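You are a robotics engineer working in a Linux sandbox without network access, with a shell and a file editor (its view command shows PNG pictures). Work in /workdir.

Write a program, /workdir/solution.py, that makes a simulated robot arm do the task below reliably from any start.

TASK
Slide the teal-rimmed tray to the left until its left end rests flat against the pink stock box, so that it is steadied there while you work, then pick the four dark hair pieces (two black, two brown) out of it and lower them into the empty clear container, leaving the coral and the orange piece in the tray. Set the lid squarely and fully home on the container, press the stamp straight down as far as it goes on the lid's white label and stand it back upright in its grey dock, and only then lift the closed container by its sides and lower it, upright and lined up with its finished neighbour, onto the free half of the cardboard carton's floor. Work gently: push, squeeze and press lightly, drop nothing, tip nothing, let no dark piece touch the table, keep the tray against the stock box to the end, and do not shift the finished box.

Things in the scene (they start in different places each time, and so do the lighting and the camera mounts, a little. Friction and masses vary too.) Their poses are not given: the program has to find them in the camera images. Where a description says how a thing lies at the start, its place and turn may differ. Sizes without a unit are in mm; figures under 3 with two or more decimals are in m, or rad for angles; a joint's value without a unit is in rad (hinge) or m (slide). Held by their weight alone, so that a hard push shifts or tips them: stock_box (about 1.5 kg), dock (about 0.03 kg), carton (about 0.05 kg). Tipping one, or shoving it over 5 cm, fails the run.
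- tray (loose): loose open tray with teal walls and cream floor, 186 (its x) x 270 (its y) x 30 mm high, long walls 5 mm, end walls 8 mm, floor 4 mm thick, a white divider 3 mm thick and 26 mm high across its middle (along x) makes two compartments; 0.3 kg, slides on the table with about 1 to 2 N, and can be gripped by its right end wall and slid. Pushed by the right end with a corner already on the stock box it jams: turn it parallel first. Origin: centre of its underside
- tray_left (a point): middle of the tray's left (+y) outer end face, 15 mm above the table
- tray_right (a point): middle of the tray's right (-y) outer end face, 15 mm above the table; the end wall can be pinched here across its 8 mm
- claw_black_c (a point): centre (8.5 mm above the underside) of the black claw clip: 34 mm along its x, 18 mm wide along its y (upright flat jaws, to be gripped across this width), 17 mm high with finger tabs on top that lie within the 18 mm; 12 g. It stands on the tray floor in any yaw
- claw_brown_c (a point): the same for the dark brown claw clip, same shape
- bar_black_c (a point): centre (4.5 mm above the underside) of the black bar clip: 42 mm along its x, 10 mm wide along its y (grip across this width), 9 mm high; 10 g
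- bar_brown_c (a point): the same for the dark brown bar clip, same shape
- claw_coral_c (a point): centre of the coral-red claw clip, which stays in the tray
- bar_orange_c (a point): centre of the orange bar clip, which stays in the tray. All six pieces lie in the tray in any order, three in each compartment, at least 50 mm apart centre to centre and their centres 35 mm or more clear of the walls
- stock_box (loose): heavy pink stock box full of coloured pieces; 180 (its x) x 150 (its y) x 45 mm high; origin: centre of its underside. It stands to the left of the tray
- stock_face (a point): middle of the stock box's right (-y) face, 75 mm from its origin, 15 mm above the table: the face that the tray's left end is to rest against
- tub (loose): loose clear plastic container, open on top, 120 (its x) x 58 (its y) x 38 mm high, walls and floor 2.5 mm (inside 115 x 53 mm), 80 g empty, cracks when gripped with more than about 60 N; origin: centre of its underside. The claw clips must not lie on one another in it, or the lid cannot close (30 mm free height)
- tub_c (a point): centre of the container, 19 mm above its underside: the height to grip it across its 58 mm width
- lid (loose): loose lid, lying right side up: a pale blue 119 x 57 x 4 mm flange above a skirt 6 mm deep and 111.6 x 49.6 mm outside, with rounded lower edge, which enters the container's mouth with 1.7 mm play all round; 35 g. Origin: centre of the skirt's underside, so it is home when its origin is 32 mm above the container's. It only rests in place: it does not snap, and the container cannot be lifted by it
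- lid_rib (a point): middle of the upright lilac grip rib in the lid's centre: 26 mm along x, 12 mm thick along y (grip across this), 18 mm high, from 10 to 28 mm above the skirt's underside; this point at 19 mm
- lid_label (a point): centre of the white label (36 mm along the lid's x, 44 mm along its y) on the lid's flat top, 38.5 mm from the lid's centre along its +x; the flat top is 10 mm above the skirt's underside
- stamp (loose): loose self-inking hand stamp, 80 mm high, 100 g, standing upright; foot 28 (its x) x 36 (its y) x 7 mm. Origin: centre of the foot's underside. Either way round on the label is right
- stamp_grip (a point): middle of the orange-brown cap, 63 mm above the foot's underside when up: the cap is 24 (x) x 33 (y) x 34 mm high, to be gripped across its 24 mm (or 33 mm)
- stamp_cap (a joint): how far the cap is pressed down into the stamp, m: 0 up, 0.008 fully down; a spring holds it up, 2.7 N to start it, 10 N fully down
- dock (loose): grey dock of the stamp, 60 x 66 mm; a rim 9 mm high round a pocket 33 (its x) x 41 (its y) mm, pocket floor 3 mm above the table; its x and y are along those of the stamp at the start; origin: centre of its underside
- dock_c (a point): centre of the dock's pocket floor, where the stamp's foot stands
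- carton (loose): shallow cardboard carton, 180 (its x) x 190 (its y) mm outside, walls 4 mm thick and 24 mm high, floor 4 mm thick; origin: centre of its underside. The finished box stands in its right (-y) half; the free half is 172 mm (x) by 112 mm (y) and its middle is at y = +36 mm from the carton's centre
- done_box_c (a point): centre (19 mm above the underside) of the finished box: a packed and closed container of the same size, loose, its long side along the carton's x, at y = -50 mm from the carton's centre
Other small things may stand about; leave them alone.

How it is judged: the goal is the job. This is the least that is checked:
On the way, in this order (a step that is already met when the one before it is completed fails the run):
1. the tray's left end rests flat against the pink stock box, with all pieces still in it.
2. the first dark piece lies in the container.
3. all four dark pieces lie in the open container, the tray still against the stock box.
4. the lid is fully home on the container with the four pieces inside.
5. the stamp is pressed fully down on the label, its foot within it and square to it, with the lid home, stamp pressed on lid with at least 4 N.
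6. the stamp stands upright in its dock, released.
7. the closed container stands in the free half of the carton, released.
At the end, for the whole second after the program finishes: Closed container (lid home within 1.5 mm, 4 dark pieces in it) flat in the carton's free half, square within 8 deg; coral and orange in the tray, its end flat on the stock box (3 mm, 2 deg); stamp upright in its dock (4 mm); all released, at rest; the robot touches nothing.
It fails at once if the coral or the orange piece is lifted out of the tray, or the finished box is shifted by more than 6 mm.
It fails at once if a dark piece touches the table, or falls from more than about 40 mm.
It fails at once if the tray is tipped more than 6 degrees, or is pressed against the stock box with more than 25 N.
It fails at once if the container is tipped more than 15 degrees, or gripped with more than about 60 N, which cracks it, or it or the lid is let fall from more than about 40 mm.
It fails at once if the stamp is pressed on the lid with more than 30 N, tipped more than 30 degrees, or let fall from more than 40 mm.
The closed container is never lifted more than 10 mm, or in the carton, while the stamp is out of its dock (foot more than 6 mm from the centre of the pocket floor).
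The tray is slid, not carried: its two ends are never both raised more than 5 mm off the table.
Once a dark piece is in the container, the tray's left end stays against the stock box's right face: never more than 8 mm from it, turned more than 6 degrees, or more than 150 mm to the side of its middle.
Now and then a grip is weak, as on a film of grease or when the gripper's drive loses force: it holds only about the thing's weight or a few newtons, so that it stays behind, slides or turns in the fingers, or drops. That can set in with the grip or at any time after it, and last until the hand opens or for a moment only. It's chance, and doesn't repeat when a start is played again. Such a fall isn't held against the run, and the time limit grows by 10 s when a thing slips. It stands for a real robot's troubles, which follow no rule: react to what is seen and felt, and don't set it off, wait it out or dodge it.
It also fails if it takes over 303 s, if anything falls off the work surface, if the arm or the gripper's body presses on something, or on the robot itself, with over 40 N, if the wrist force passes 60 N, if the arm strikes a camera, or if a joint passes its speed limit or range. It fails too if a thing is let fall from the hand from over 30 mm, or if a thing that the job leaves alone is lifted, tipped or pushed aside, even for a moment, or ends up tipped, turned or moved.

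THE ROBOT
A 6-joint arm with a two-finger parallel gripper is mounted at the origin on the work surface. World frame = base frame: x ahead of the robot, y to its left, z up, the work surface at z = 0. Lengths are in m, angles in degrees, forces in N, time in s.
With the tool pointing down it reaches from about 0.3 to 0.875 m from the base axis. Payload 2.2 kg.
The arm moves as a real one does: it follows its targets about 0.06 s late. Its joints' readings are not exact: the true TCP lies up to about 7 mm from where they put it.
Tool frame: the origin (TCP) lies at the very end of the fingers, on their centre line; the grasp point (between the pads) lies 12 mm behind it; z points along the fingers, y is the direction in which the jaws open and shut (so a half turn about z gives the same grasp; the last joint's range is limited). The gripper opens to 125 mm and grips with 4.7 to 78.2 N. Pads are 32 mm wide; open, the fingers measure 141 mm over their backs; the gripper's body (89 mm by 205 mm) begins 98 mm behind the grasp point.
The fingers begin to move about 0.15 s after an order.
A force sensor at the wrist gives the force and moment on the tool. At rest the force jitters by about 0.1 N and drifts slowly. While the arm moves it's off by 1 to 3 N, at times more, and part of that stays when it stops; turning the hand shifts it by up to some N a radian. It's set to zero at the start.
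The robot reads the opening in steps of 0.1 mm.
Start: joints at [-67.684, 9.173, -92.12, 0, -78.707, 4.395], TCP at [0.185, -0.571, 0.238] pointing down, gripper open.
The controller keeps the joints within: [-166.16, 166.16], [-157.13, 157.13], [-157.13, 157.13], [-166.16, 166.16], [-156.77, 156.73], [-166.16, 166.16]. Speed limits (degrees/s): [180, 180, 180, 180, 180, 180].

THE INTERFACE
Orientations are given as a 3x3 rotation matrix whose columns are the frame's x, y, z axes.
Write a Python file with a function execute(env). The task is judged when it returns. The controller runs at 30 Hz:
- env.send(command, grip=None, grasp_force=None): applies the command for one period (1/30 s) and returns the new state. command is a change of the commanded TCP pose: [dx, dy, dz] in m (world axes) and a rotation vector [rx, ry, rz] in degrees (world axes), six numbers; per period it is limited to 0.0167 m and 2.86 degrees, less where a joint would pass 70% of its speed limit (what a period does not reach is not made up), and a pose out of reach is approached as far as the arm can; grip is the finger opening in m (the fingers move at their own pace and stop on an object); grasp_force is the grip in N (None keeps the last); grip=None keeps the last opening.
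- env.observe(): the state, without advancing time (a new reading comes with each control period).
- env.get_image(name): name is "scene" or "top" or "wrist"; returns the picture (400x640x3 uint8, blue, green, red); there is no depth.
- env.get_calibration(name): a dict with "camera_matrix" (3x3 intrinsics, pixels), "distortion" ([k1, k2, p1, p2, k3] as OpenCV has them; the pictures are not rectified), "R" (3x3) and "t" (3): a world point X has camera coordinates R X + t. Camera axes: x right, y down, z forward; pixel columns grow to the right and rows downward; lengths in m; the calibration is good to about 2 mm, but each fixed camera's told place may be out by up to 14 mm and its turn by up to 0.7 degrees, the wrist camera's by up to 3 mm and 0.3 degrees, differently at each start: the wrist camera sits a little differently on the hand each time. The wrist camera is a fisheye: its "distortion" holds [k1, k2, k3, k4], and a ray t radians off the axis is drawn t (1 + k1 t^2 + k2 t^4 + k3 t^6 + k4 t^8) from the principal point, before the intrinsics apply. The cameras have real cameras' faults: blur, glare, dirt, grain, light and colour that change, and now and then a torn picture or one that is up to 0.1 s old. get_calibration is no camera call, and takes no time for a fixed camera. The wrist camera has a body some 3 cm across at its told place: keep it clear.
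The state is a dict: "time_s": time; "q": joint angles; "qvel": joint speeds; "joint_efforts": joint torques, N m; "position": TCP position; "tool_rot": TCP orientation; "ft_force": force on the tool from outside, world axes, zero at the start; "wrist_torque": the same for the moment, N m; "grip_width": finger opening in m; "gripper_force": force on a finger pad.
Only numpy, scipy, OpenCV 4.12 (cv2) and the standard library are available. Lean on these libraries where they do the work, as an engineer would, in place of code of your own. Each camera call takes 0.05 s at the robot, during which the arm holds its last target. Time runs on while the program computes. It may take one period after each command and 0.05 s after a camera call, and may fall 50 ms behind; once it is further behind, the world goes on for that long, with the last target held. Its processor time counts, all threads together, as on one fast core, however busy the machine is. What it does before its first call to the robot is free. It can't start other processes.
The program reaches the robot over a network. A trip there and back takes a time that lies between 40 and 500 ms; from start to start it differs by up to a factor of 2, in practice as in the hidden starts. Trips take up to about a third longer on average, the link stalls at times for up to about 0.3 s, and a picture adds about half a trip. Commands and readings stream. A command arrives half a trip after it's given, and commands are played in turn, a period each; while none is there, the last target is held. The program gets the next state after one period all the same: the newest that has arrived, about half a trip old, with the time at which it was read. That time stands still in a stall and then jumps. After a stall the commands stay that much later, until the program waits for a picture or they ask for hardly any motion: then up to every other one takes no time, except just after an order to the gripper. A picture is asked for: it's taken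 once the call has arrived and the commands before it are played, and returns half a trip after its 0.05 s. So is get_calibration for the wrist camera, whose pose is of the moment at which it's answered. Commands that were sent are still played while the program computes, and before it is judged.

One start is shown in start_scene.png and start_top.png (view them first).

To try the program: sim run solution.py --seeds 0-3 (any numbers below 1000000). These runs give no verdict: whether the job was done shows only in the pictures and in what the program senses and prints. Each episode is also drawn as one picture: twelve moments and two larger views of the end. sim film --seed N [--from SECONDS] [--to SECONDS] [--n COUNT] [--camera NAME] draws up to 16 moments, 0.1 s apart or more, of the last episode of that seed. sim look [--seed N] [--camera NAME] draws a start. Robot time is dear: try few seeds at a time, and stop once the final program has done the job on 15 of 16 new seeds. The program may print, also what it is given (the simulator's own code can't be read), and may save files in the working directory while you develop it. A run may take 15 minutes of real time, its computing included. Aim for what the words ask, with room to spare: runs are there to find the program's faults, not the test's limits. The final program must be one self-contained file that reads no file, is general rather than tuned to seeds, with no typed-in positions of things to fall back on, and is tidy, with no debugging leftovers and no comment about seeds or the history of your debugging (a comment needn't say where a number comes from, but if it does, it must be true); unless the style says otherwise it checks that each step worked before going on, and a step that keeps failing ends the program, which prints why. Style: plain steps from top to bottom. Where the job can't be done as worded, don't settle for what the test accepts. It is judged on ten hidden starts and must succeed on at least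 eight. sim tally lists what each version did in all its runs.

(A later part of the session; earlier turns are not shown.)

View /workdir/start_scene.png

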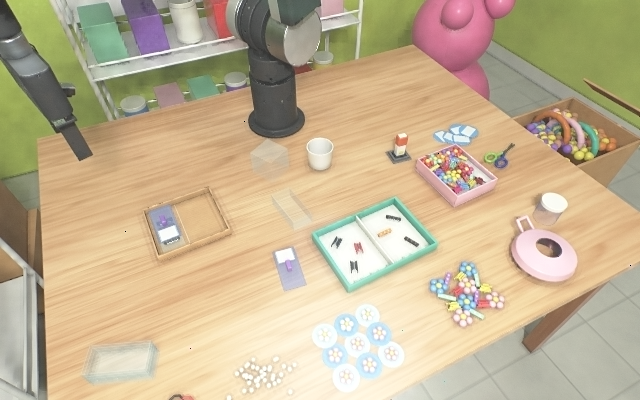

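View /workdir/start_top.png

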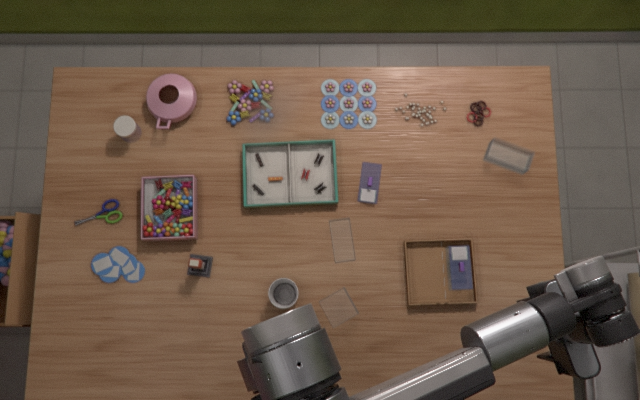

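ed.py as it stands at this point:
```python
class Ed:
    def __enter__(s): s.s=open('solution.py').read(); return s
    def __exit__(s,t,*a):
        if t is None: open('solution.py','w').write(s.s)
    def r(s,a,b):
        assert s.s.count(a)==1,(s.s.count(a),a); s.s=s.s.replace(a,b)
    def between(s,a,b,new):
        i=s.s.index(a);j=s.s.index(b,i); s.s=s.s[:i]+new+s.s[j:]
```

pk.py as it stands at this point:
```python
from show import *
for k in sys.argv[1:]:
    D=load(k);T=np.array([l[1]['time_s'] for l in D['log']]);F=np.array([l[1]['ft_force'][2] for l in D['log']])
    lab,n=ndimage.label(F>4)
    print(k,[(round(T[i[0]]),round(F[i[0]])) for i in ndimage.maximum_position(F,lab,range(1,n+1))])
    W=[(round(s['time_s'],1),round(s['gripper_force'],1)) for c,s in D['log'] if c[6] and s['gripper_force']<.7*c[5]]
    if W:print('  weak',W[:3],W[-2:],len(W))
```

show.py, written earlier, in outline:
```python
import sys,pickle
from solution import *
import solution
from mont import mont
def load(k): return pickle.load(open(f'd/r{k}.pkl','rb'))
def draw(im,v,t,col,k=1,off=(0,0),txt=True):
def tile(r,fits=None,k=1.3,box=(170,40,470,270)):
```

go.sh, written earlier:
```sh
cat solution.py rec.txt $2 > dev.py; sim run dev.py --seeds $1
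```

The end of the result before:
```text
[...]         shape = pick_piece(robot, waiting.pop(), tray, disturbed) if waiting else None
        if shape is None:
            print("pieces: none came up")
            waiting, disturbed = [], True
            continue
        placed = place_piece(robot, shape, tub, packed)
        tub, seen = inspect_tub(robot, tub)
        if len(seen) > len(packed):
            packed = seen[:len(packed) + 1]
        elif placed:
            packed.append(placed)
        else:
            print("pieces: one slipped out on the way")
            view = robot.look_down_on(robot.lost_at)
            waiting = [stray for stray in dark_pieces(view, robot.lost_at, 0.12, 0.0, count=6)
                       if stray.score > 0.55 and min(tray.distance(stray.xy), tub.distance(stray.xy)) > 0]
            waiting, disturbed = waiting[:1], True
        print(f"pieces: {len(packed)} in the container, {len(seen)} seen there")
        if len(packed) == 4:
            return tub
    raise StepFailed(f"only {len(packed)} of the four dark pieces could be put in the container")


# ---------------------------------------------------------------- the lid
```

```bash
cd /workdir; python3 - <<'E'
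from ed import *
with Ed() as e:
    e.r('''        for self.opening in np.linspace(self.state["grip_width"], opening, 6):
''','''        for order in np.linspace(self.state["grip_width"], opening, 6):
            self.opening = order
''')
    e.r('''0.010, force=2.3)
''','''0.010, force=2.3)
            tray = path[-1]
''')
    e.r('''        view = robot.look_down_on(path[-1].xy)
        tray = measure(view, path[-1], 0.12, 15)
''','''        tray = measure(robot.look_down_on(tray.xy), tray, 0.12, 15)
        if not tray.clear:
            tray = relocate(robot, tray, 0.1)
''')
    e.r('''        if (tray.clear and gap <''','''        if (gap <''')
    e.r('''            return tray
        tray = relocate(robot, tray, 0.1)
''','''            return tray
''')
    e.r("tray, attempt=0)","tray, attempt)")
E
mkdir -p d/old; mv d/r*.pkl d/old; sh go.sh 100-107 2>&1 | tee o100 | grep -v "picture:"; python3 pk.py $(grep -o 'KEY [0-9]*' o100 | cut -c5-)
```

```text
seed 100: ran (222.1 s, 4.07 s of it while the program computed)
  peaks (forces smoothed over 0.04 s; joint_speed as a share of its limit): {'wrist_N': 13.16, 'joint_speed': 0.62}
  printed:
      52.9 tray: 3.3 mm from the stock box, turned -0.4 degrees
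      62.9 tray: -1.3 mm from the stock box, turned -0.2 degrees
      84.6 pieces: 1 in the container, 1 seen there
     102.6 pieces: 2 in the container, 2 seen there
     122.7 pieces: 3 in the container, 3 seen there
     142.4 pieces: 4 in the container, 4 seen there
     164.1 lid: its top is -0.0 mm above home
     187.3 stamp: pressed 8.1 mm with 13.6 N
     199.8 stamp: stands 0.9 mm from where it stood
     220.2 container: 0.4 mm and -0.1 degrees from its place
     220.2 Done.
    KEY 24440 cam [  68.8  -20.8 -201.6] touch [[639.6, -163.9, -4.1], [527.3, 225.9, -3.6], [519.5, 144.5, -3.5], [480.4, 277.4, -3.6]]
seed 101: ran (210.59 s, 3.65 s of it while the program computed)
  peaks (forces smoothed over 0.04 s; joint_speed as a share of its limit): {'wrist_N': 14.58, 'joint_speed': 0.59}
  printed:
      49.6 tray: -2.4 mm from the stock box, turned 0.3 degrees
      70.4 pieces: 1 in the container, 1 seen there
      93.4 pieces: 2 in the container, 2 seen there
     113.3 pieces: 3 in the container, 3 seen there
     132.8 pieces: 4 in the container, 4 seen there
     154.7 lid: its top is -0.0 mm above home
     178.3 stamp: pressed 8.1 mm with 14.8 N
     190.2 stamp: stands 0.6 mm from where it stood
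     208.7 container: 0.9 mm and 0.3 degrees from its place
     208.7 Done.
    KEY 30999 cam [  68.3  -20.7 -203.6] touch [[544.3, -207.6, -3.8], [644.8, 28.9, -3.9], [640.9, 198.7, -4.1], [600.3, 72.8, -3.8], [558.9, 202.7, -3.8]]
seed 102: ran (196.21 s, 4.47 s of it while the program computed)
  peaks (forces smoothed over 0.04 s; joint_speed as a share of its limit): {'wrist_N': 13.79, 'joint_speed': 0.61}
  printed:
      46.2 tray: -1.6 mm from the stock box, turned 0.0 degrees
      67.4 pieces: 1 in the container, 1 seen there
      86.5 pieces: 2 in the container, 2 seen there
     105.3 pieces: 3 in the container, 3 seen there
     122.3 pieces: 4 in the container, 4 seen there
     141.6 lid: its top is -0.0 mm above home
     164.1 stamp: pressed 8.1 mm with 15.0 N
     175.6 stamp: stands 0.4 mm from where it stood
     194.4 container: 1.0 mm and 0.3 degrees from its place
     194.4 Done.
    KEY 01225 cam [  65.5  -20.  -207.3] touch [[516.3, -162.2, -3.6], [441.8, 283.1, -3.5], [521.9, 103.4, -3.5], [541.8, 246.9, -3.7]]
seed 103: ran (216.22 s, 3.75 s of it while the program computed)
  peaks (forces smoothed over 0.04 s; joint_speed as a share of its limit): {'wrist_N': 15.82, 'joint_speed': 0.6}
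  printed:
      54.4 tray: -2.7 mm from the stock box, turned -0.1 degrees
      81.5 pieces: 1 in the container, 1 seen there
      99.4 pieces: 2 in the container, 2 seen there
     119.5 pieces: 3 in the container, 3 seen there
     138.1 pieces: 4 in the container, 4 seen there
     159.6 lid: its top is -0.0 mm above home
     183.1 stamp: pressed 8.1 mm with 16.0 N
     195.1 stamp: stands 0.8 mm from where it stood
     214.3 container: 0.2 mm and -0.2 degrees from its place
     214.3 Done.
    KEY 17017 cam [  68.2  -21.9 -202.4] touch [[451.4, -176.7, -3.4], [631.6, 256.4, -4.0], [648.4, 121.7, -4.0], [559.3, 86.4, -3.6]]
seed 104: ran (207.55 s, 3.81 s of it while the program computed)
  peaks (forces smoothed over 0.04 s; joint_speed as a share of its limit): {'wrist_N': 13.6, 'joint_speed': 0.6}
  printed:
      50.0 tray: -0.6 mm from the stock box, turned 0.1 degrees
      70.3 pieces: 1 in the container, 1 seen there
      91.5 pieces: 2 in the container, 2 seen there
     111.3 pieces: 3 in the container, 3 seen there
     130.2 pieces: 4 in the container, 4 seen there
     150.6 lid: its top is -0.0 mm above home
     174.2 stamp: pressed 8.1 mm with 14.1 N
     186.0 stamp: stands 1.0 mm from where it stood
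     205.6 container: 1.5 mm and 0.5 degrees from its place
     205.6 Done.
    KEY 54842 cam [  67.9  -20.  -203.4] touch [[599.0, -142.7, -3.9], [587.5, 81.6, -3.8], [597.7, 258.0, -4.0], [511.3, 262.2, -3.7], [545.6, 130.0, -3.6]]
seed 105: ran (211.52 s, 3.94 s of it while the program computed)
  peaks (forces smoothed over 0.04 s; joint_speed as a share of its limit): {'wrist_N': 15.27, 'joint_speed': 0.6}
  printed:
      51.7 tray: -1.0 mm from the stock box, turned 0.2 degrees
      73.6 pieces: 1 in the container, 1 seen there
      91.1 pieces: 2 in the container, 2 seen there
     112.1 pieces: 3 in the container, 3 seen there
     132.7 pieces: 4 in the container, 4 seen there
     157.0 lid: its top is -0.0 mm above home
     179.6 stamp: pressed 8.1 mm with 16.4 N
     191.3 stamp: stands 0.5 mm from where it stood
     209.7 container: 0.3 mm and 0.1 degrees from its place
     209.7 Done.
    KEY 94394 cam [  66.1  -22.8 -202.7] touch [[346.9, -258.0, -3.2], [453.5, 124.1, -3.3], [452.9, 284.3, -3.5], [495.8, 235.5, -3.6]]
seed 106: ran (211.75 s, 3.59 s of it while the program computed)
  peaks (forces smoothed over 0.04 s; joint_speed as a share of its limit): {'wrist_N': 15.12, 'joint_speed': 0.61}
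  printed:
      52.1 tray: -2.1 mm from the stock box, turned -0.1 degrees
      73.3 pieces: 1 in the container, 1 seen there
      93.5 pieces: 2 in the container, 2 seen there
     113.8 pieces: 3 in the container, 3 seen there
     131.2 pieces: 4 in the container, 4 seen there
     153.5 lid: its top is -0.1 mm above home
     177.7 stamp: pressed 8.1 mm with 14.7 N
     189.8 stamp: stands 0.7 mm from where it stood
     209.8 container: 0.6 mm and -0.1 degrees from its place
     209.8 Done.
    KEY 80666 cam [  66.6  -20.4 -203.2] touch [[537.5, -174.4, -3.7], [484.8, 61.1, -3.3], [485.9, 238.5, -3.5], [579.3, 219.8, -3.8]]
seed 107: ran (215.3 s, 4.38 s of it while the program computed)
  peaks (forces smoothed over 0.04 s; joint_speed as a share of its limit): {'wrist_N': 16.91, 'joint_speed': 0.64}
  printed:
      52.0 tray: -2.4 mm from the stock box, turned 0.2 degrees
      75.1 pieces: 1 in the container, 1 seen there
      92.7 pieces: 2 in the container, 2 seen there
     114.1 pieces: 3 in the container, 3 seen there
     136.2 pieces: 4 in the container, 4 seen there
     157.8 lid: its top is -0.0 mm above home
     181.3 stamp: pressed 8.1 mm with 16.6 N
     193.3 stamp: stands 0.5 mm from where it stood
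     213.3 container: 0.8 mm and 0.2 degrees from its place
     213.3 Done.
    KEY 54465 cam [  66.8  -20.9 -204. ] touch [[348.0, -240.4, -3.2], [576.2, 145.7, -3.7], [561.6, 231.4, -3.8], [592.8, 285.8, -4.0]]
8 run
24440 [(28, 6), (50, 5), (72, 8), (82, 7), (100, 7), (110, 9), (120, 9), (129, 8), (139, 7), (152, 8), (162, 6), (162, 7), (164, 7), (187, 14), (216, 10)]
30999 [(27, 7), (58, 7), (67, 7), (77, 7), (88, 7), (101, 8), (110, 7), (120, 8), (130, 6), (143, 7), (153, 8), (155, 7), (175, 4), (178, 15), (205, 7)]
  weak [(199.3, 9.1)] [(199.3, 9.1)] 1
01225 [(4, 5), (25, 4), (55, 7), (64, 5), (74, 7), (84, 5), (93, 6), (102, 5), (119, 6), (131, 7), (140, 6), (142, 7), (164, 14), (190, 6)]
17017 [(29, 7), (64, 6), (76, 10), (96, 7), (106, 6), (116, 9), (126, 7), (135, 8), (148, 6), (158, 5), (158, 9), (160, 10), (183, 15), (210, 8)]
54842 [(28, 5), (45, 8), (58, 8), (67, 6), (78, 7), (89, 6), (98, 7), (108, 6), (118, 7), (127, 7), (139, 9), (148, 8), (151, 8), (174, 14), (201, 8)]
94394 [(27, 11), (61, 9), (71, 11), (88, 9), (99, 7), (109, 8), (119, 7), (130, 7), (144, 6), (155, 5), (155, 4), (157, 9), (179, 15), (206, 7)]
80666 [(29, 8), (61, 13), (70, 8), (81, 9), (90, 8), (101, 8), (111, 7), (128, 9), (141, 7), (151, 9), (154, 10), (177, 15), (205, 9)]
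54465 [(28, 9), (62, 7), (72, 11), (90, 8), (100, 8), (111, 8), (122, 7), (133, 9), (146, 6), (156, 12), (158, 10), (181, 17), (209, 9)]
```

```bash
cd /workdir; python3 show.py l 24440 47.5 51 4; python3 show.py l 24440 57 61 6; python3 - <<'E'
from show import *
import glob
for fn in glob.glob('d/r*.pkl'):
    D=load(fn[3:8]);a,b=[t for t,n in D['ev'] if n in('slide_tray','pack_pieces')]
    L=[(c,s) for c,s in D['log'] if a<s['time_s']<b and c[6]]
    print(fn,np.array([s['ft_force'][1] for c,s in L[-110::7]]+[L[-1][1]['ft_force'][1]]))
mont([cv2.imread(f)[675+60:675+340,660:1160] for f in sorted(glob.glob('pics/film_*_10[0-7].png'))],4)
E
sim film --seed 102 --from 160 --to 165.5 --n 4 --camera wrist
```

View /workdir/m.png

```text
47.52 [507.5  30.   10.9] -3.6 [507.6  23.4  11.2] [ 0.4  0.5 -1.1] w 0.0/7.9 f 15.0
47.66 [508.3  42.   10.9] -3.6 [507.5  23.4  11.2] [ 0.7 -0.1 -1.4] w 0.0/7.9 f 15.0
47.81 [508.7  48.5  10.9] -3.6 [507.2  30.3  11.2] [-0.3 -1.6  1.3] w 0.0/7.9 f 15.0
47.92 [508.7  48.5  10.9] -3.6 [508.1  41.8  11.2] [-0.3 -1.3  1.3] w 0.0/7.9 f 15.0
48.06 [508.7  48.5  10.9] -3.6 [508.9  49.7  11.2] [-0.1  0.5  1.6] w 0.0/7.9 f 15.0
48.19 [508.7  48.5  10.9] -3.6 [508.9  49.7  11.2] [-0.6  0.8  2.5] w 0.0/7.9 f 15.0
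48.33 [508.7  48.5  10.9] -3.6 [508.9  49.5  11.2] [-0.4  1.4  2.3] w 0.0/7.9 f 15.0
48.45 [508.7  48.5  10.9] -3.6 [508.9  49.1  11.2] [-0.4  1.7  3.2] w 0.0/7.9 f 15.0
48.60 [508.7  48.5  10.9] -3.6 [508.9  48.8  11.2] [-0.4  1.8  3.3] w 0.0/7.9 f 15.0
48.73 [508.7  48.7  10.9] -3.6 [508.9  48.7  11.2] [-0.5  1.8  3.2] w 0.0/7.9 f 15.0
48.86 [508.7  49.1  10.9] -3.6 [509.   48.6  11.2] [-0.4  1.9  3.3] w 0.0/7.9 f 15.0
49.00 [508.7  49.5  10.9] -3.6 [509.   48.6  11.2] [-0.5  1.9  3.4] w 0.0/7.9 f 15.0
49.13 [508.8  49.9  10.9] -3.6 [509.   48.5  11.2] [-0.6  1.7  3.9] w 0.0/7.9 f 15.0
49.27 [508.8  50.3  10.9] -3.6 [508.9  48.5  11.2] [-0.7  0.8  4.4] w 0.0/7.9 f 15.0
49.40 [508.7  48.5  10.9] -3.6 [508.9  48.5  11.2] [-0.3 -1.8  4.6] w 0.0/7.9 f 15.0
49.52 [508.7  48.5  10.9] -3.6 [509.   49.2  11.2] [-0.3 -1.6  4.9] w 14.6/7.9 f 15.0
49.67 [508.7  48.5  10.9] -3.6 [509.   49.5  11.2] [-0.8  1.3  5.4] w 19.0/7.9 f 15.0
49.79 [508.7  48.5  10.9] -3.6 [509.2  49.6  11. ] [0.5 0.4 0.1] w 19.0/8.6 f 0.0
49.93 [508.7  48.5  10.9] -3.6 [509.   49.3  10.8] [ 0.7  0.7 -0.2] w 19.0/16.4 f 0.0
50.07 [508.7  48.5  11. ] -3.6 [508.3  48.8  10.5] [-0.5  0.1 -0.6] w 19.0/18.8 f 0.0
50.20 [508.7  48.5  13.2] -3.6 [508.7  48.7  10.7] [-0.   0.5 -0.3] w 19.0/19.0 f 0.0
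50.33 [508.7  48.5  21.1] -3.6 [509.1  48.6  11.1] [ 0.2  0.6 -0.3] w 19.0/19.0 f 0.0
50.46 [508.7  48.5  34. ] -3.6 [508.3  48.4  13. ] [ 0.5  0.7 -0.9] w 19.0/19.0 f 0.0
50.60 [508.7  48.5  48.3] -3.6 [506.8  48.2  21.4] [-0.4  0.5 -1.1] w 19.0/19.0 f 0.0
50.73 [508.7  48.5  62.6] -3.6 [508.5  48.5  35.2] [-0.   1.  -0.4] w 19.0/19.0 f 0.0
50.87 [508.7  48.5  76.9] -3.6 [509.   48.5  51. ] [0.  0.5 0.3] w 19.0/19.0 f 0.0
51.00 [508.7  48.5  89.8] -3.6 [508.7  48.4  65. ] [-0.6  0.3 -0.6] w 19.0/19.0 f 0.0
57.00 [508.7  48.5  10.9] -3.6 [508.6  48.7  11. ] [-0.1  0.9 -2.2] w 0.0/7.9 f 15.0
57.19 [508.7  49.   10.9] -3.6 [508.6  48.5  11. ] [-0.   0.9 -2.4] w 0.0/7.9 f 15.0
57.40 [508.8  49.6  10.9] -3.6 [508.6  48.5  11. ] [-0.2  0.9 -2.4] w 0.0/7.9 f 15.0
57.60 [508.8  50.2  10.9] -3.6 [508.5  48.4  11. ] [-0.3  0.7 -2.3] w 0.0/7.9 f 15.0
57.80 [508.8  50.8  10.9] -3.6 [508.6  49.2  11. ] [-0.   0.  -2.4] w 0.0/7.9 f 15.0
57.99 [508.9  51.3  10.9] -3.6 [508.5  50.2  11. ] [ 0.3  0.1 -2.2] w 0.0/7.9 f 15.0
58.20 [508.9  51.9  10.9] -3.6 [508.6  51.   10.9] [ 0.1 -0.1 -1.9] w 0.0/7.9 f 15.0
58.40 [508.9  52.5  10.9] -3.6 [508.8  51.7  10.9] [-0.1 -0.1 -1.9] w 0.0/7.9 f 15.0
58.57 [509.   53.1  10.9] -3.6 [508.9  52.2  11. ] [-0.2 -0.  -2.2] w 0.0/7.9 f 15.0
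58.79 [509.   53.7  10.9] -3.6 [509.1  52.8  11. ] [-0.1 -0.  -2.2] w 0.0/7.9 f 15.0
58.95 [509.1  54.3  10.9] -3.6 [509.1  53.3  11. ] [-0.1 -0.1 -2.3] w 0.0/7.9 f 15.0
59.20 [509.1  54.9  10.9] -3.6 [509.2  54.   11.1] [-0.  -0.3 -2.2] w 0.0/7.9 f 15.0
59.39 [509.1  55.5  10.9] -3.6 [509.4  54.3  11.1] [ 0.4 -1.8 -2.2] w 0.0/7.9 f 15.0
59.59 [509.1  54.4  10.9] -3.6 [509.4  54.6  11.1] [ 0.5 -2.7 -2.4] w 16.8/7.9 f 15.0
59.79 [509.1  54.4  10.9] -3.6 [509.3  54.7  11.1] [ 0.3 -2.5 -2.3] w 19.0/7.9 f 15.0
59.99 [509.1  54.4  10.9] -3.6 [509.4  55.5  11.1] [-0.5  0.7 -0.7] w 19.0/17.5 f 0.0
60.18 [509.1  54.4  12.2] -3.6 [509.5  55.1  11.1] [-0.1  0.5 -0.7] w 19.0/18.9 f 0.0
60.39 [509.1  54.4  24. ] -3.6 [509.5  54.7  11.2] [ 0.4  0.7 -0.8] w 19.0/19.0 f 0.0
60.60 [509.1  54.4  44.7] -3.6 [507.2  54.2  18.6] [-0.6  0.5 -1.2] w 19.0/19.0 f 0.0
60.80 [509.1  54.4  66.2] -3.6 [509.2  54.6  40. ] [-0.1  1.  -0.7] w 19.0/19.0 f 0.0
61.00 [509.1  54.4  87. ] -3.6 [509.1  54.4  61.5] [ 0.1  1.1 -0. ] w 19.0/19.0 f 0.0
d/r94394.pkl [-0.4 -1.4 -0.9 -0.8 -0.5 -0.6 -0.8 -0.7 -0.9 -1.  -0.9 -0.9 -0.6 -0.7 -1.7 -2.8 -3.7]
d/r24440.pkl [ 1.6  0.3  0.3  0.5  0.7  0.9  0.9  0.8  0.1  0.  -0.   0.  -0.  -0.3 -0.2 -0.7 -1.9]
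d/r54842.pkl [ 1.1  1.2 -2.6 -2.4 -0.8 -1.5 -1.6 -2.1 -2.5 -2.5 -2.6 -2.6 -2.5 -2.5 -2.8 -3.3 -4. ]
d/r17017.pkl [-0.8  0.9  0.6  0.4  0.5  0.5  0.1  0.1  0.1  0.1 -0.  -0.   0.1  0.  -0.1 -0.8 -2.5]
d/r30999.pkl [-0.8 -1.1 -0.6 -0.6 -0.8 -0.7 -1.2 -1.  -1.1 -1.  -1.  -1.  -1.  -1.  -1.5 -2.5 -4. ]
d/r80666.pkl [-1.5 -0.2 -0.4 -0.5 -0.4 -0.4 -0.7 -0.7 -0.5 -0.7 -0.6 -0.6 -0.6 -0.8 -0.6 -2.1 -3.4]
d/r01225.pkl [ 0.1 -1.8 -0.3  0.6 -0.1 -0.  -0.1 -0.5 -0.8 -0.6 -0.6 -0.7 -0.6 -0.6 -0.5 -1.6 -3.5]
d/r54465.pkl [-0.3 -0.3  0.2  0.6  0.4  0.3  0.3 -0.3 -0.1 -0.2 -0.2 -0.1 -0.1 -0.  -0.  -1.2 -2.1]
picture: /workdir/pics/part_0_102.png
```

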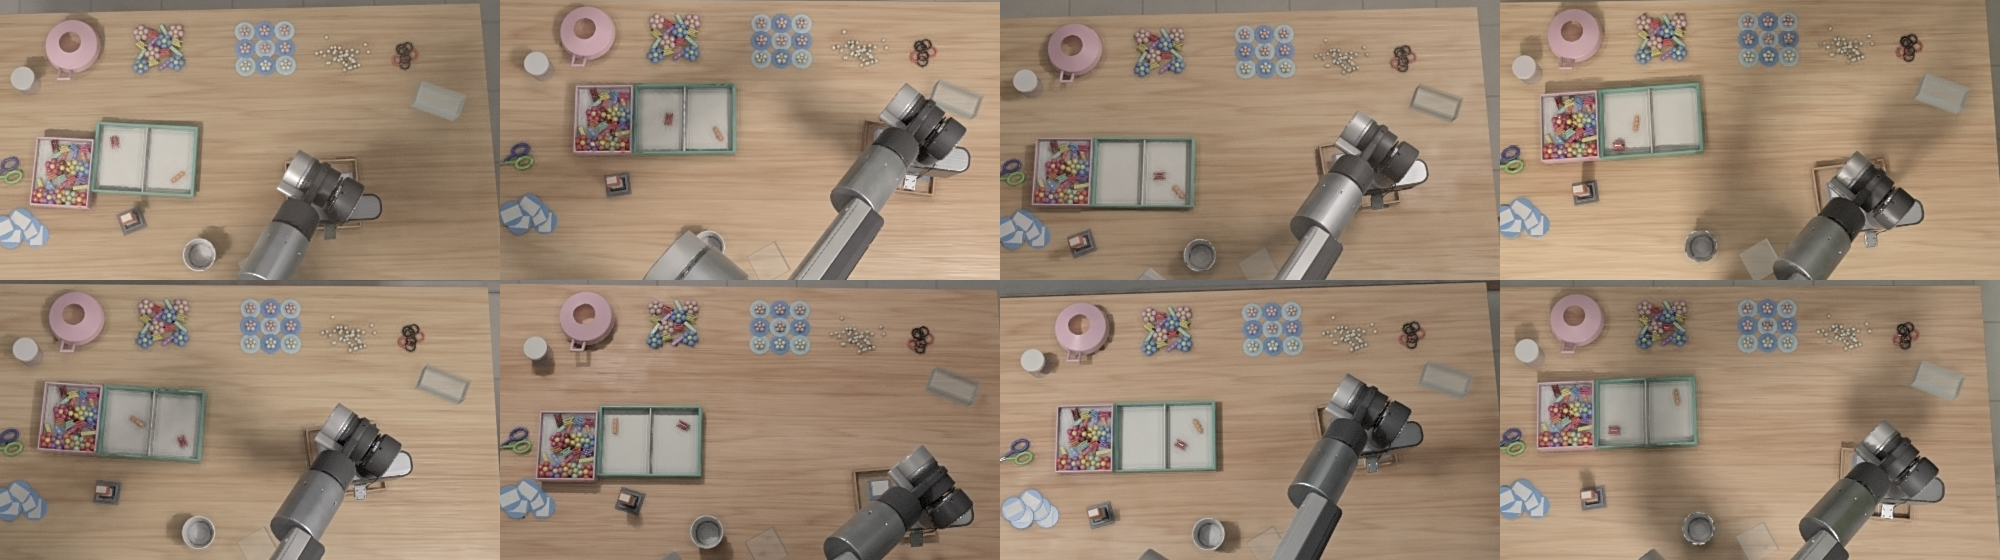

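View /workdir/pics/part_0_102.png

```bash
cd /workdir; python3 - <<'E'
from ed import *
with Ed() as e:
    e.r('''            felt = robot.feel(np.append(rot(stock.yaw)[:, 1], 0), 0.010, force=2.3)
''','''            # The first stretch shows the sliding friction, so that the box can be told from it.
            left = np.append(rot(stock.yaw)[:, 1], 0)
            felt = (robot.feel(left, 2 * MM, force=6.0)
                    or robot.feel(left, 7 * MM, force=2.2, rest=robot.mean("ft_force")))
''')
    e.r('''        if (gap < (2.0 if felt else -1.0) * MM and abs(twist) < 1.0
                and abs(stock.local(tray.xy)[0]) < 0.06):''','''        aside = stock.local(tray.xy)[0]
        if gap < (1.0 if felt else -1.0) * MM and abs(twist) < 1.0 and abs(aside) < 0.06:''')
    e.r('''"""A straight, smooth move at a mean speed; what is not given stays as it is."""''','''"""A smooth move at a mean speed; what is not given stays as it is.

        It is straight, unless it is so long that it has to swing round the arm's base.
        """''')
    e.r('''        for share in pace / pace.sum():
            self.step(shift * share, turn * share)
''','''        start, start_yaw = self.position, self.yaw
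        radii = np.linalg.norm([start[:2], goal[:2]], axis=1)
        for share in np.cumsum(pace) / pace.sum():
            target = start + share * shift
            if length > 0.35:
                target[:2] *= np.interp(share, (0, 1), radii) / np.linalg.norm(target[:2])
            self.step(target - self.position, start_yaw + share * turn - self.yaw)
''')
E
sim run solution.py --seeds 200-207 2>&1 | tee o200 | grep -v "picture:"
```

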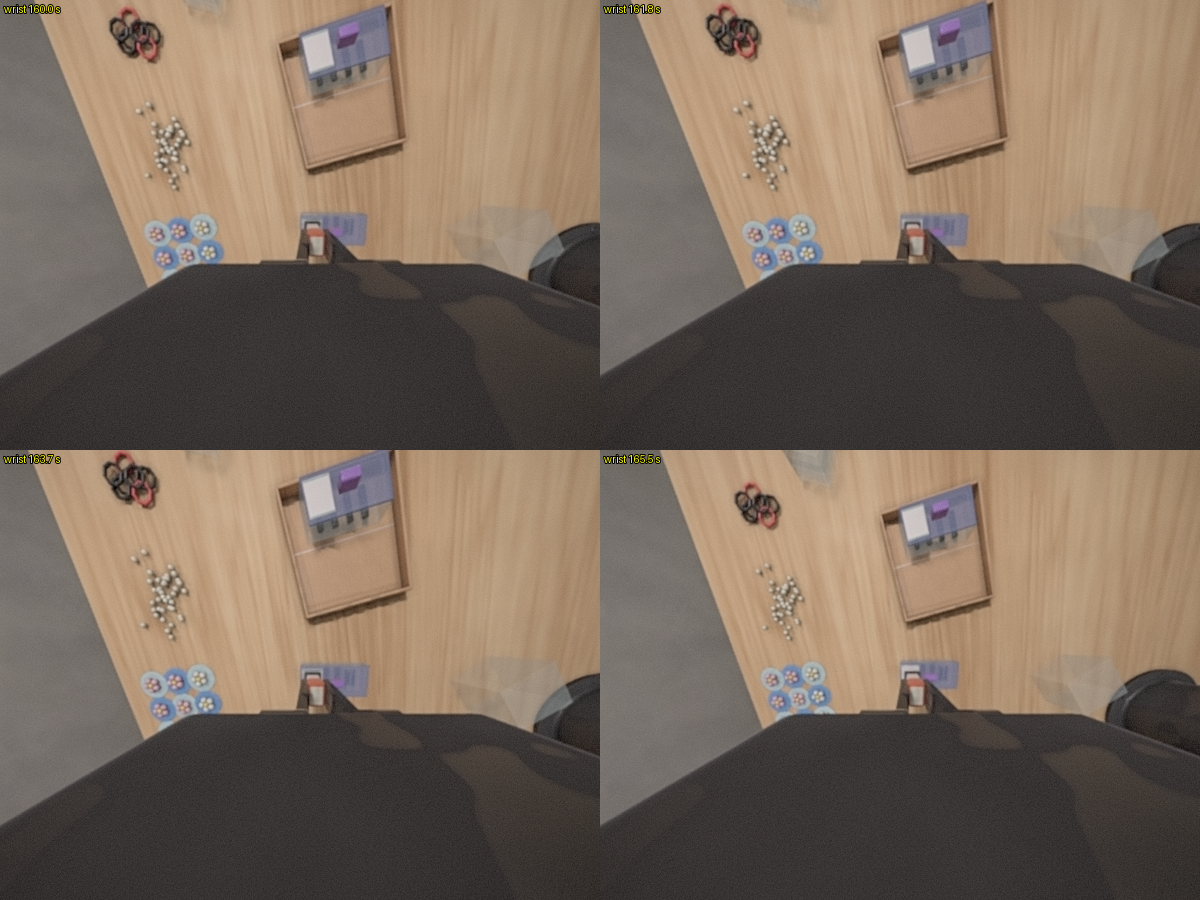

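```text
seed 200: stopped at 210.17 s: the force at the wrist passed 60 N (210.17 s, 3.4 s of it while the program computed)
  peaks (forces smoothed over 0.04 s; joint_speed as a share of its limit): {'wrist_N': 60.01, 'joint_speed': 0.57}
  printed:
    tray: -3.2 mm from the stock box, turned 0.3 degrees
    pieces: 1 in the container, 1 seen there
    pieces: 2 in the container, 2 seen there
    pieces: 3 in the container, 3 seen there
    pieces: 4 in the container, 4 seen there
    lid: its top is 0.1 mm above home
    stamp: pressed 8.1 mm with 13.8 N
    stamp: stands 0.6 mm from where it stood
seed 201: ran (201.62 s, 3.57 s of it while the program computed)
  peaks (forces smoothed over 0.04 s; joint_speed as a share of its limit): {'wrist_N': 16.97, 'joint_speed': 0.57}
  printed:
    tray: -1.9 mm from the stock box, turned -0.0 degrees
    pieces: 1 in the container, 1 seen there
    pieces: 2 in the container, 2 seen there
    pieces: 3 in the container, 3 seen there
    pieces: 4 in the container, 4 seen there
    lid: its top is 0.0 mm above home
    stamp: pressed 8.1 mm with 16.6 N
    stamp: stands 0.1 mm from where it stood
    container: 0.9 mm and -0.5 degrees from its place
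    Done.
seed 202: ran (195.01 s, 3.47 s of it while the program computed)
  peaks (forces smoothed over 0.04 s; joint_speed as a share of its limit): {'wrist_N': 13.32, 'joint_speed': 0.61}
  printed:
    tray: -1.1 mm from the stock box, turned 0.0 degrees
    pieces: 1 in the container, 1 seen there
    pieces: 2 in the container, 2 seen there
    pieces: 3 in the container, 3 seen there
    pieces: 4 in the container, 4 seen there
    lid: its top is -0.0 mm above home
    stamp: pressed 7.9 mm with 13.9 N
    stamp: stands 0.2 mm from where it stood
    container: 0.1 mm and 0.3 degrees from its place
    Done.
seed 203: ran (216.23 s, 3.92 s of it while the program computed)
  peaks (forces smoothed over 0.04 s; joint_speed as a share of its limit): {'wrist_N': 15.59, 'joint_speed': 0.6}
  printed:
    tray: -1.2 mm from the stock box, turned 0.2 degrees
    pieces: 1 in the container, 1 seen there
    pieces: 2 in the container, 2 seen there
    pieces: 3 in the container, 3 seen there
    pieces: 4 in the container, 4 seen there
    lid: its top is -0.0 mm above home
    stamp: pressed 8.1 mm with 17.0 N
    stamp: stands 1.0 mm from where it stood
    container: 0.6 mm and 0.1 degrees from its place
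    Done.
seed 204: ran (218.91 s, 4.62 s of it while the program computed)
  peaks (forces smoothed over 0.04 s; joint_speed as a share of its limit): {'wrist_N': 13.02, 'joint_speed': 0.62}
  printed:
    tray: -2.4 mm from the stock box, turned 0.1 degrees
    pieces: 1 in the container, 1 seen there
    pieces: 2 in the container, 2 seen there
    pieces: 3 in the container, 3 seen there
    pieces: 4 in the container, 4 seen there
    lid: not home, looking for it again
    lid: its top is -0.0 mm above home
    stamp: pressed 8.1 mm with 13.0 N
    stamp: stands 0.6 mm from where it stood
    container: 0.8 mm and 0.0 degrees from its place
    Done.
seed 205: ran (224.78 s, 3.6 s of it while the program computed)
  peaks (forces smoothed over 0.04 s; joint_speed as a share of its limit): {'wrist_N': 15.2, 'joint_speed': 0.62}
  printed:
    tray: -2.4 mm from the stock box, turned -0.1 degrees
    pieces: 1 in the container, 1 seen there
    pieces: 2 in the container, 2 seen there
    pieces: 3 in the container, 3 seen there
    pieces: 4 in the container, 4 seen there
    lid: its top is -0.1 mm above home
    stamp: pressed 8.1 mm with 16.4 N
    stamp: stands 0.6 mm from where it stood
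    container: 1.8 mm and -0.2 degrees from its place
    Done.
seed 206: ran (211.18 s, 3.81 s of it while the program computed)
  peaks (forces smoothed over 0.04 s; joint_speed as a share of its limit): {'wrist_N': 16.53, 'joint_speed': 0.57}
  printed:
    tray: -2.3 mm from the stock box, turned 0.2 degrees
    pieces: 1 in the container, 1 seen there
    pieces: 2 in the container, 2 seen there
    pieces: 3 in the container, 3 seen there
    pieces: 4 in the container, 4 seen there
    lid: its top is -0.0 mm above home
    stamp: pressed 8.1 mm with 16.3 N
    stamp: stands 0.6 mm from where it stood
    container: 0.1 mm and 0.1 degrees from its place
    Done.
seed 207: ran (291.27 s, 4.69 s of it while the program computed)
  peaks (forces smoothed over 0.04 s; joint_speed as a share of its limit): {'wrist_N': 13.6, 'joint_speed': 0.62}
  printed:
    tray: -1.5 mm from the stock box, turned -0.1 degrees
    pieces: 1 in the container, 1 seen there
    pieces: none came up
    pieces: 2 in the container, 2 seen there
    pieces: 3 in the container, 3 seen there
    pieces: 4 in the container, 4 seen there
    lid: its top is -0.0 mm above home
    stamp: pressed 8.1 mm with 12.4 N
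    stamp: stands 0.7 mm from where it stood
    container: 1.2 mm and -0.2 degrees from its place
    Done.
8 run
```

```bash
cd /workdir; sim film --seed 200 --from 198 --to 210.2 --n 16 --camera wrist; sim film --seed 200 --from 204 --to 210.2 --n 4 --camera scene; sim film --seed 207 --from 10 --to 220 --n 16 --camera wrist; ls pics/*_200.png
```

```text
picture: /workdir/pics/part_1_200.png
picture: /workdir/pics/part_2_200.png
picture: /workdir/pics/part_3_207.png
pics/film_38_200.png
pics/part_1_200.png
pics/part_2_200.png
```

View /workdir/pics/part_1_200.png

View /workdir/pics/part_2_200.png

View /workdir/pics/part_3_207.png

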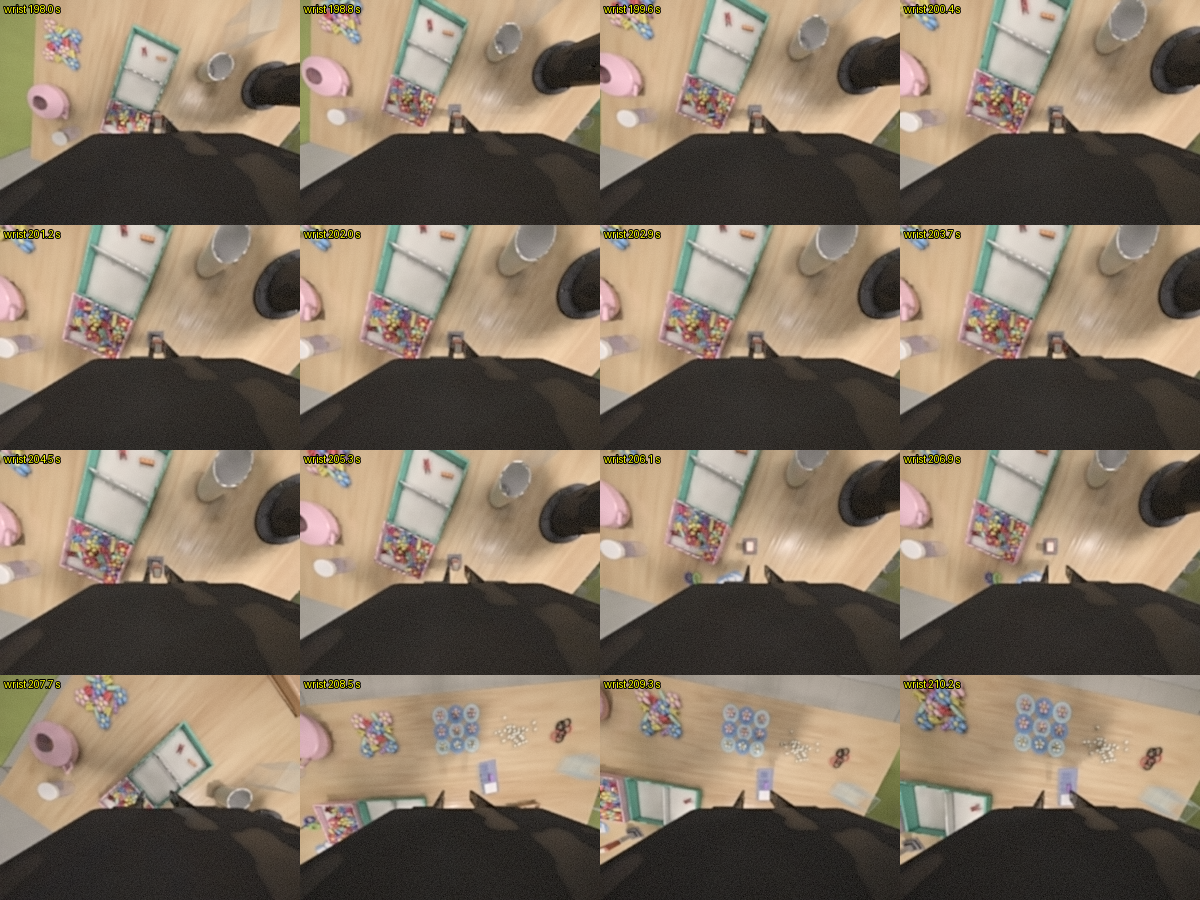

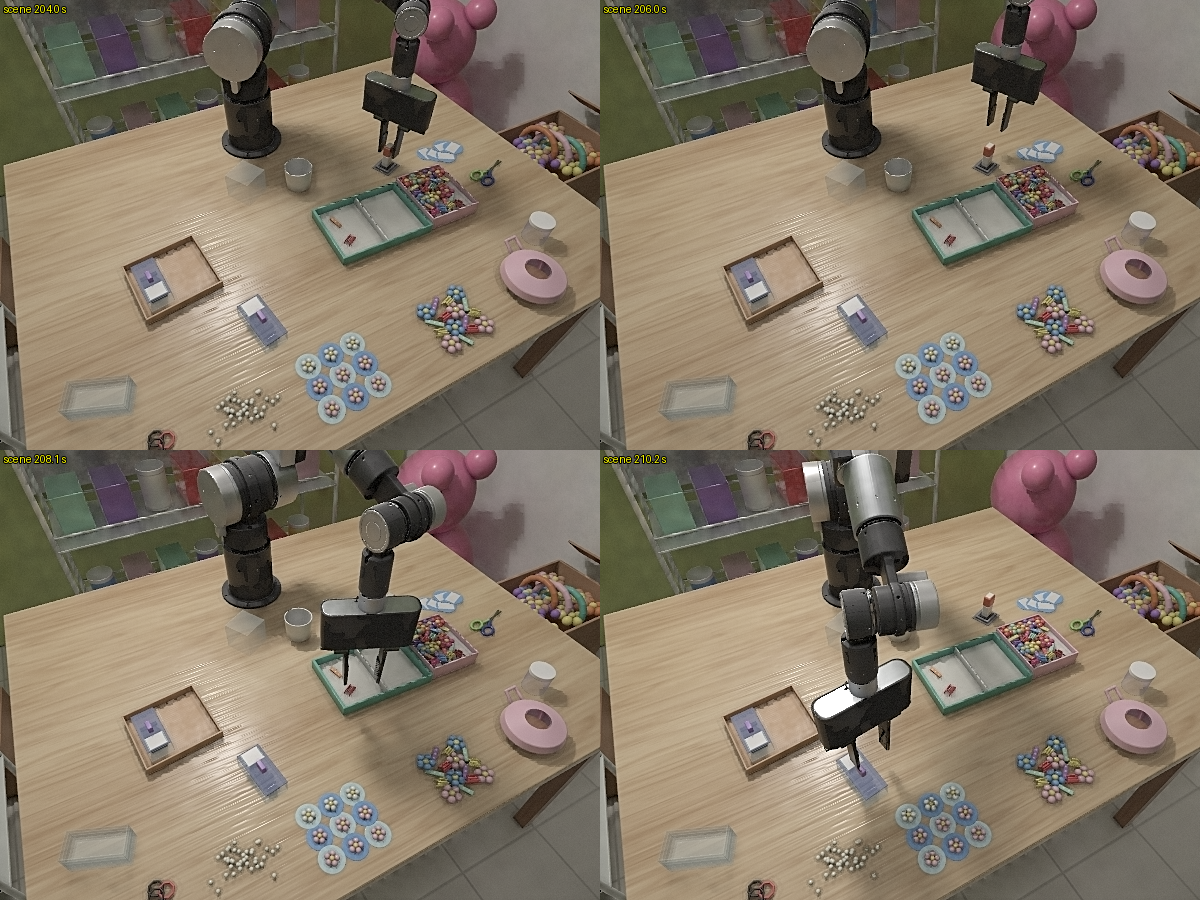

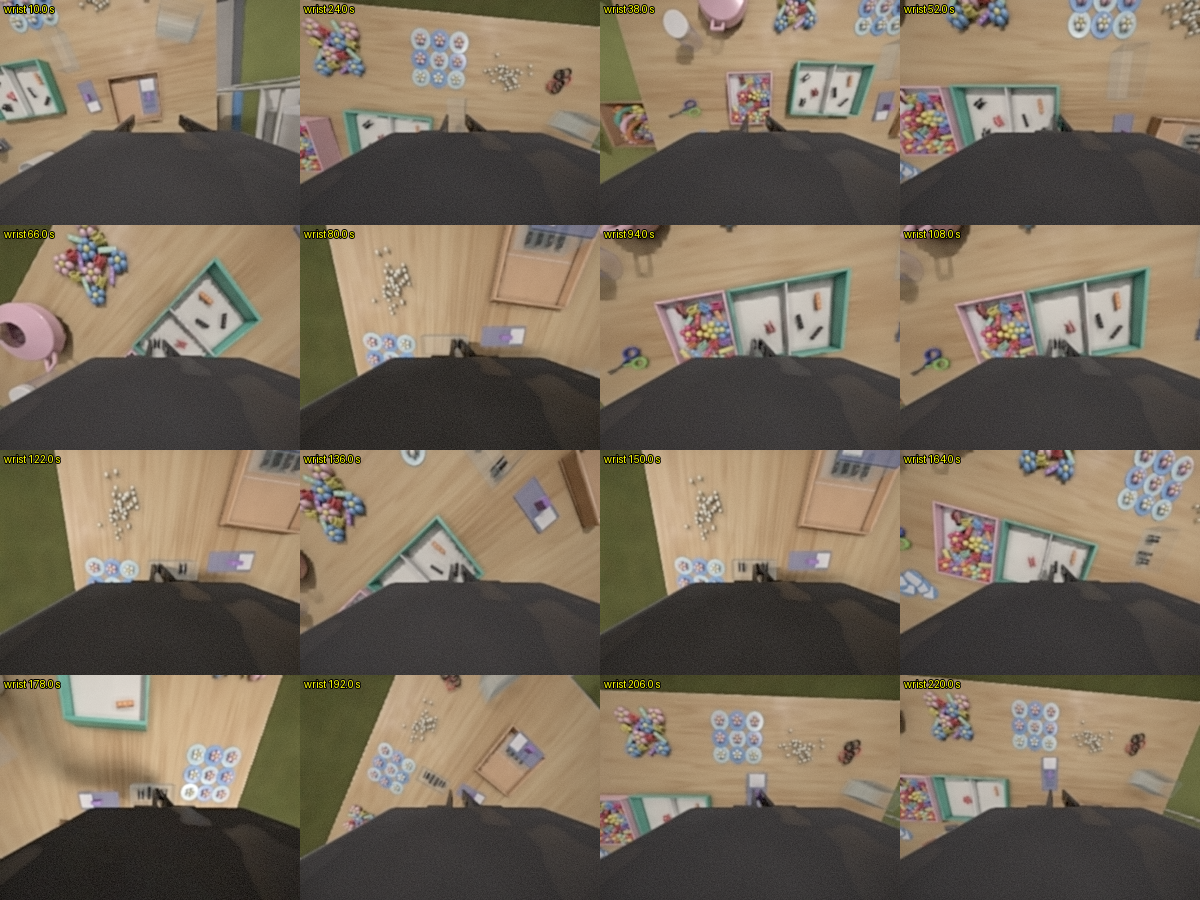

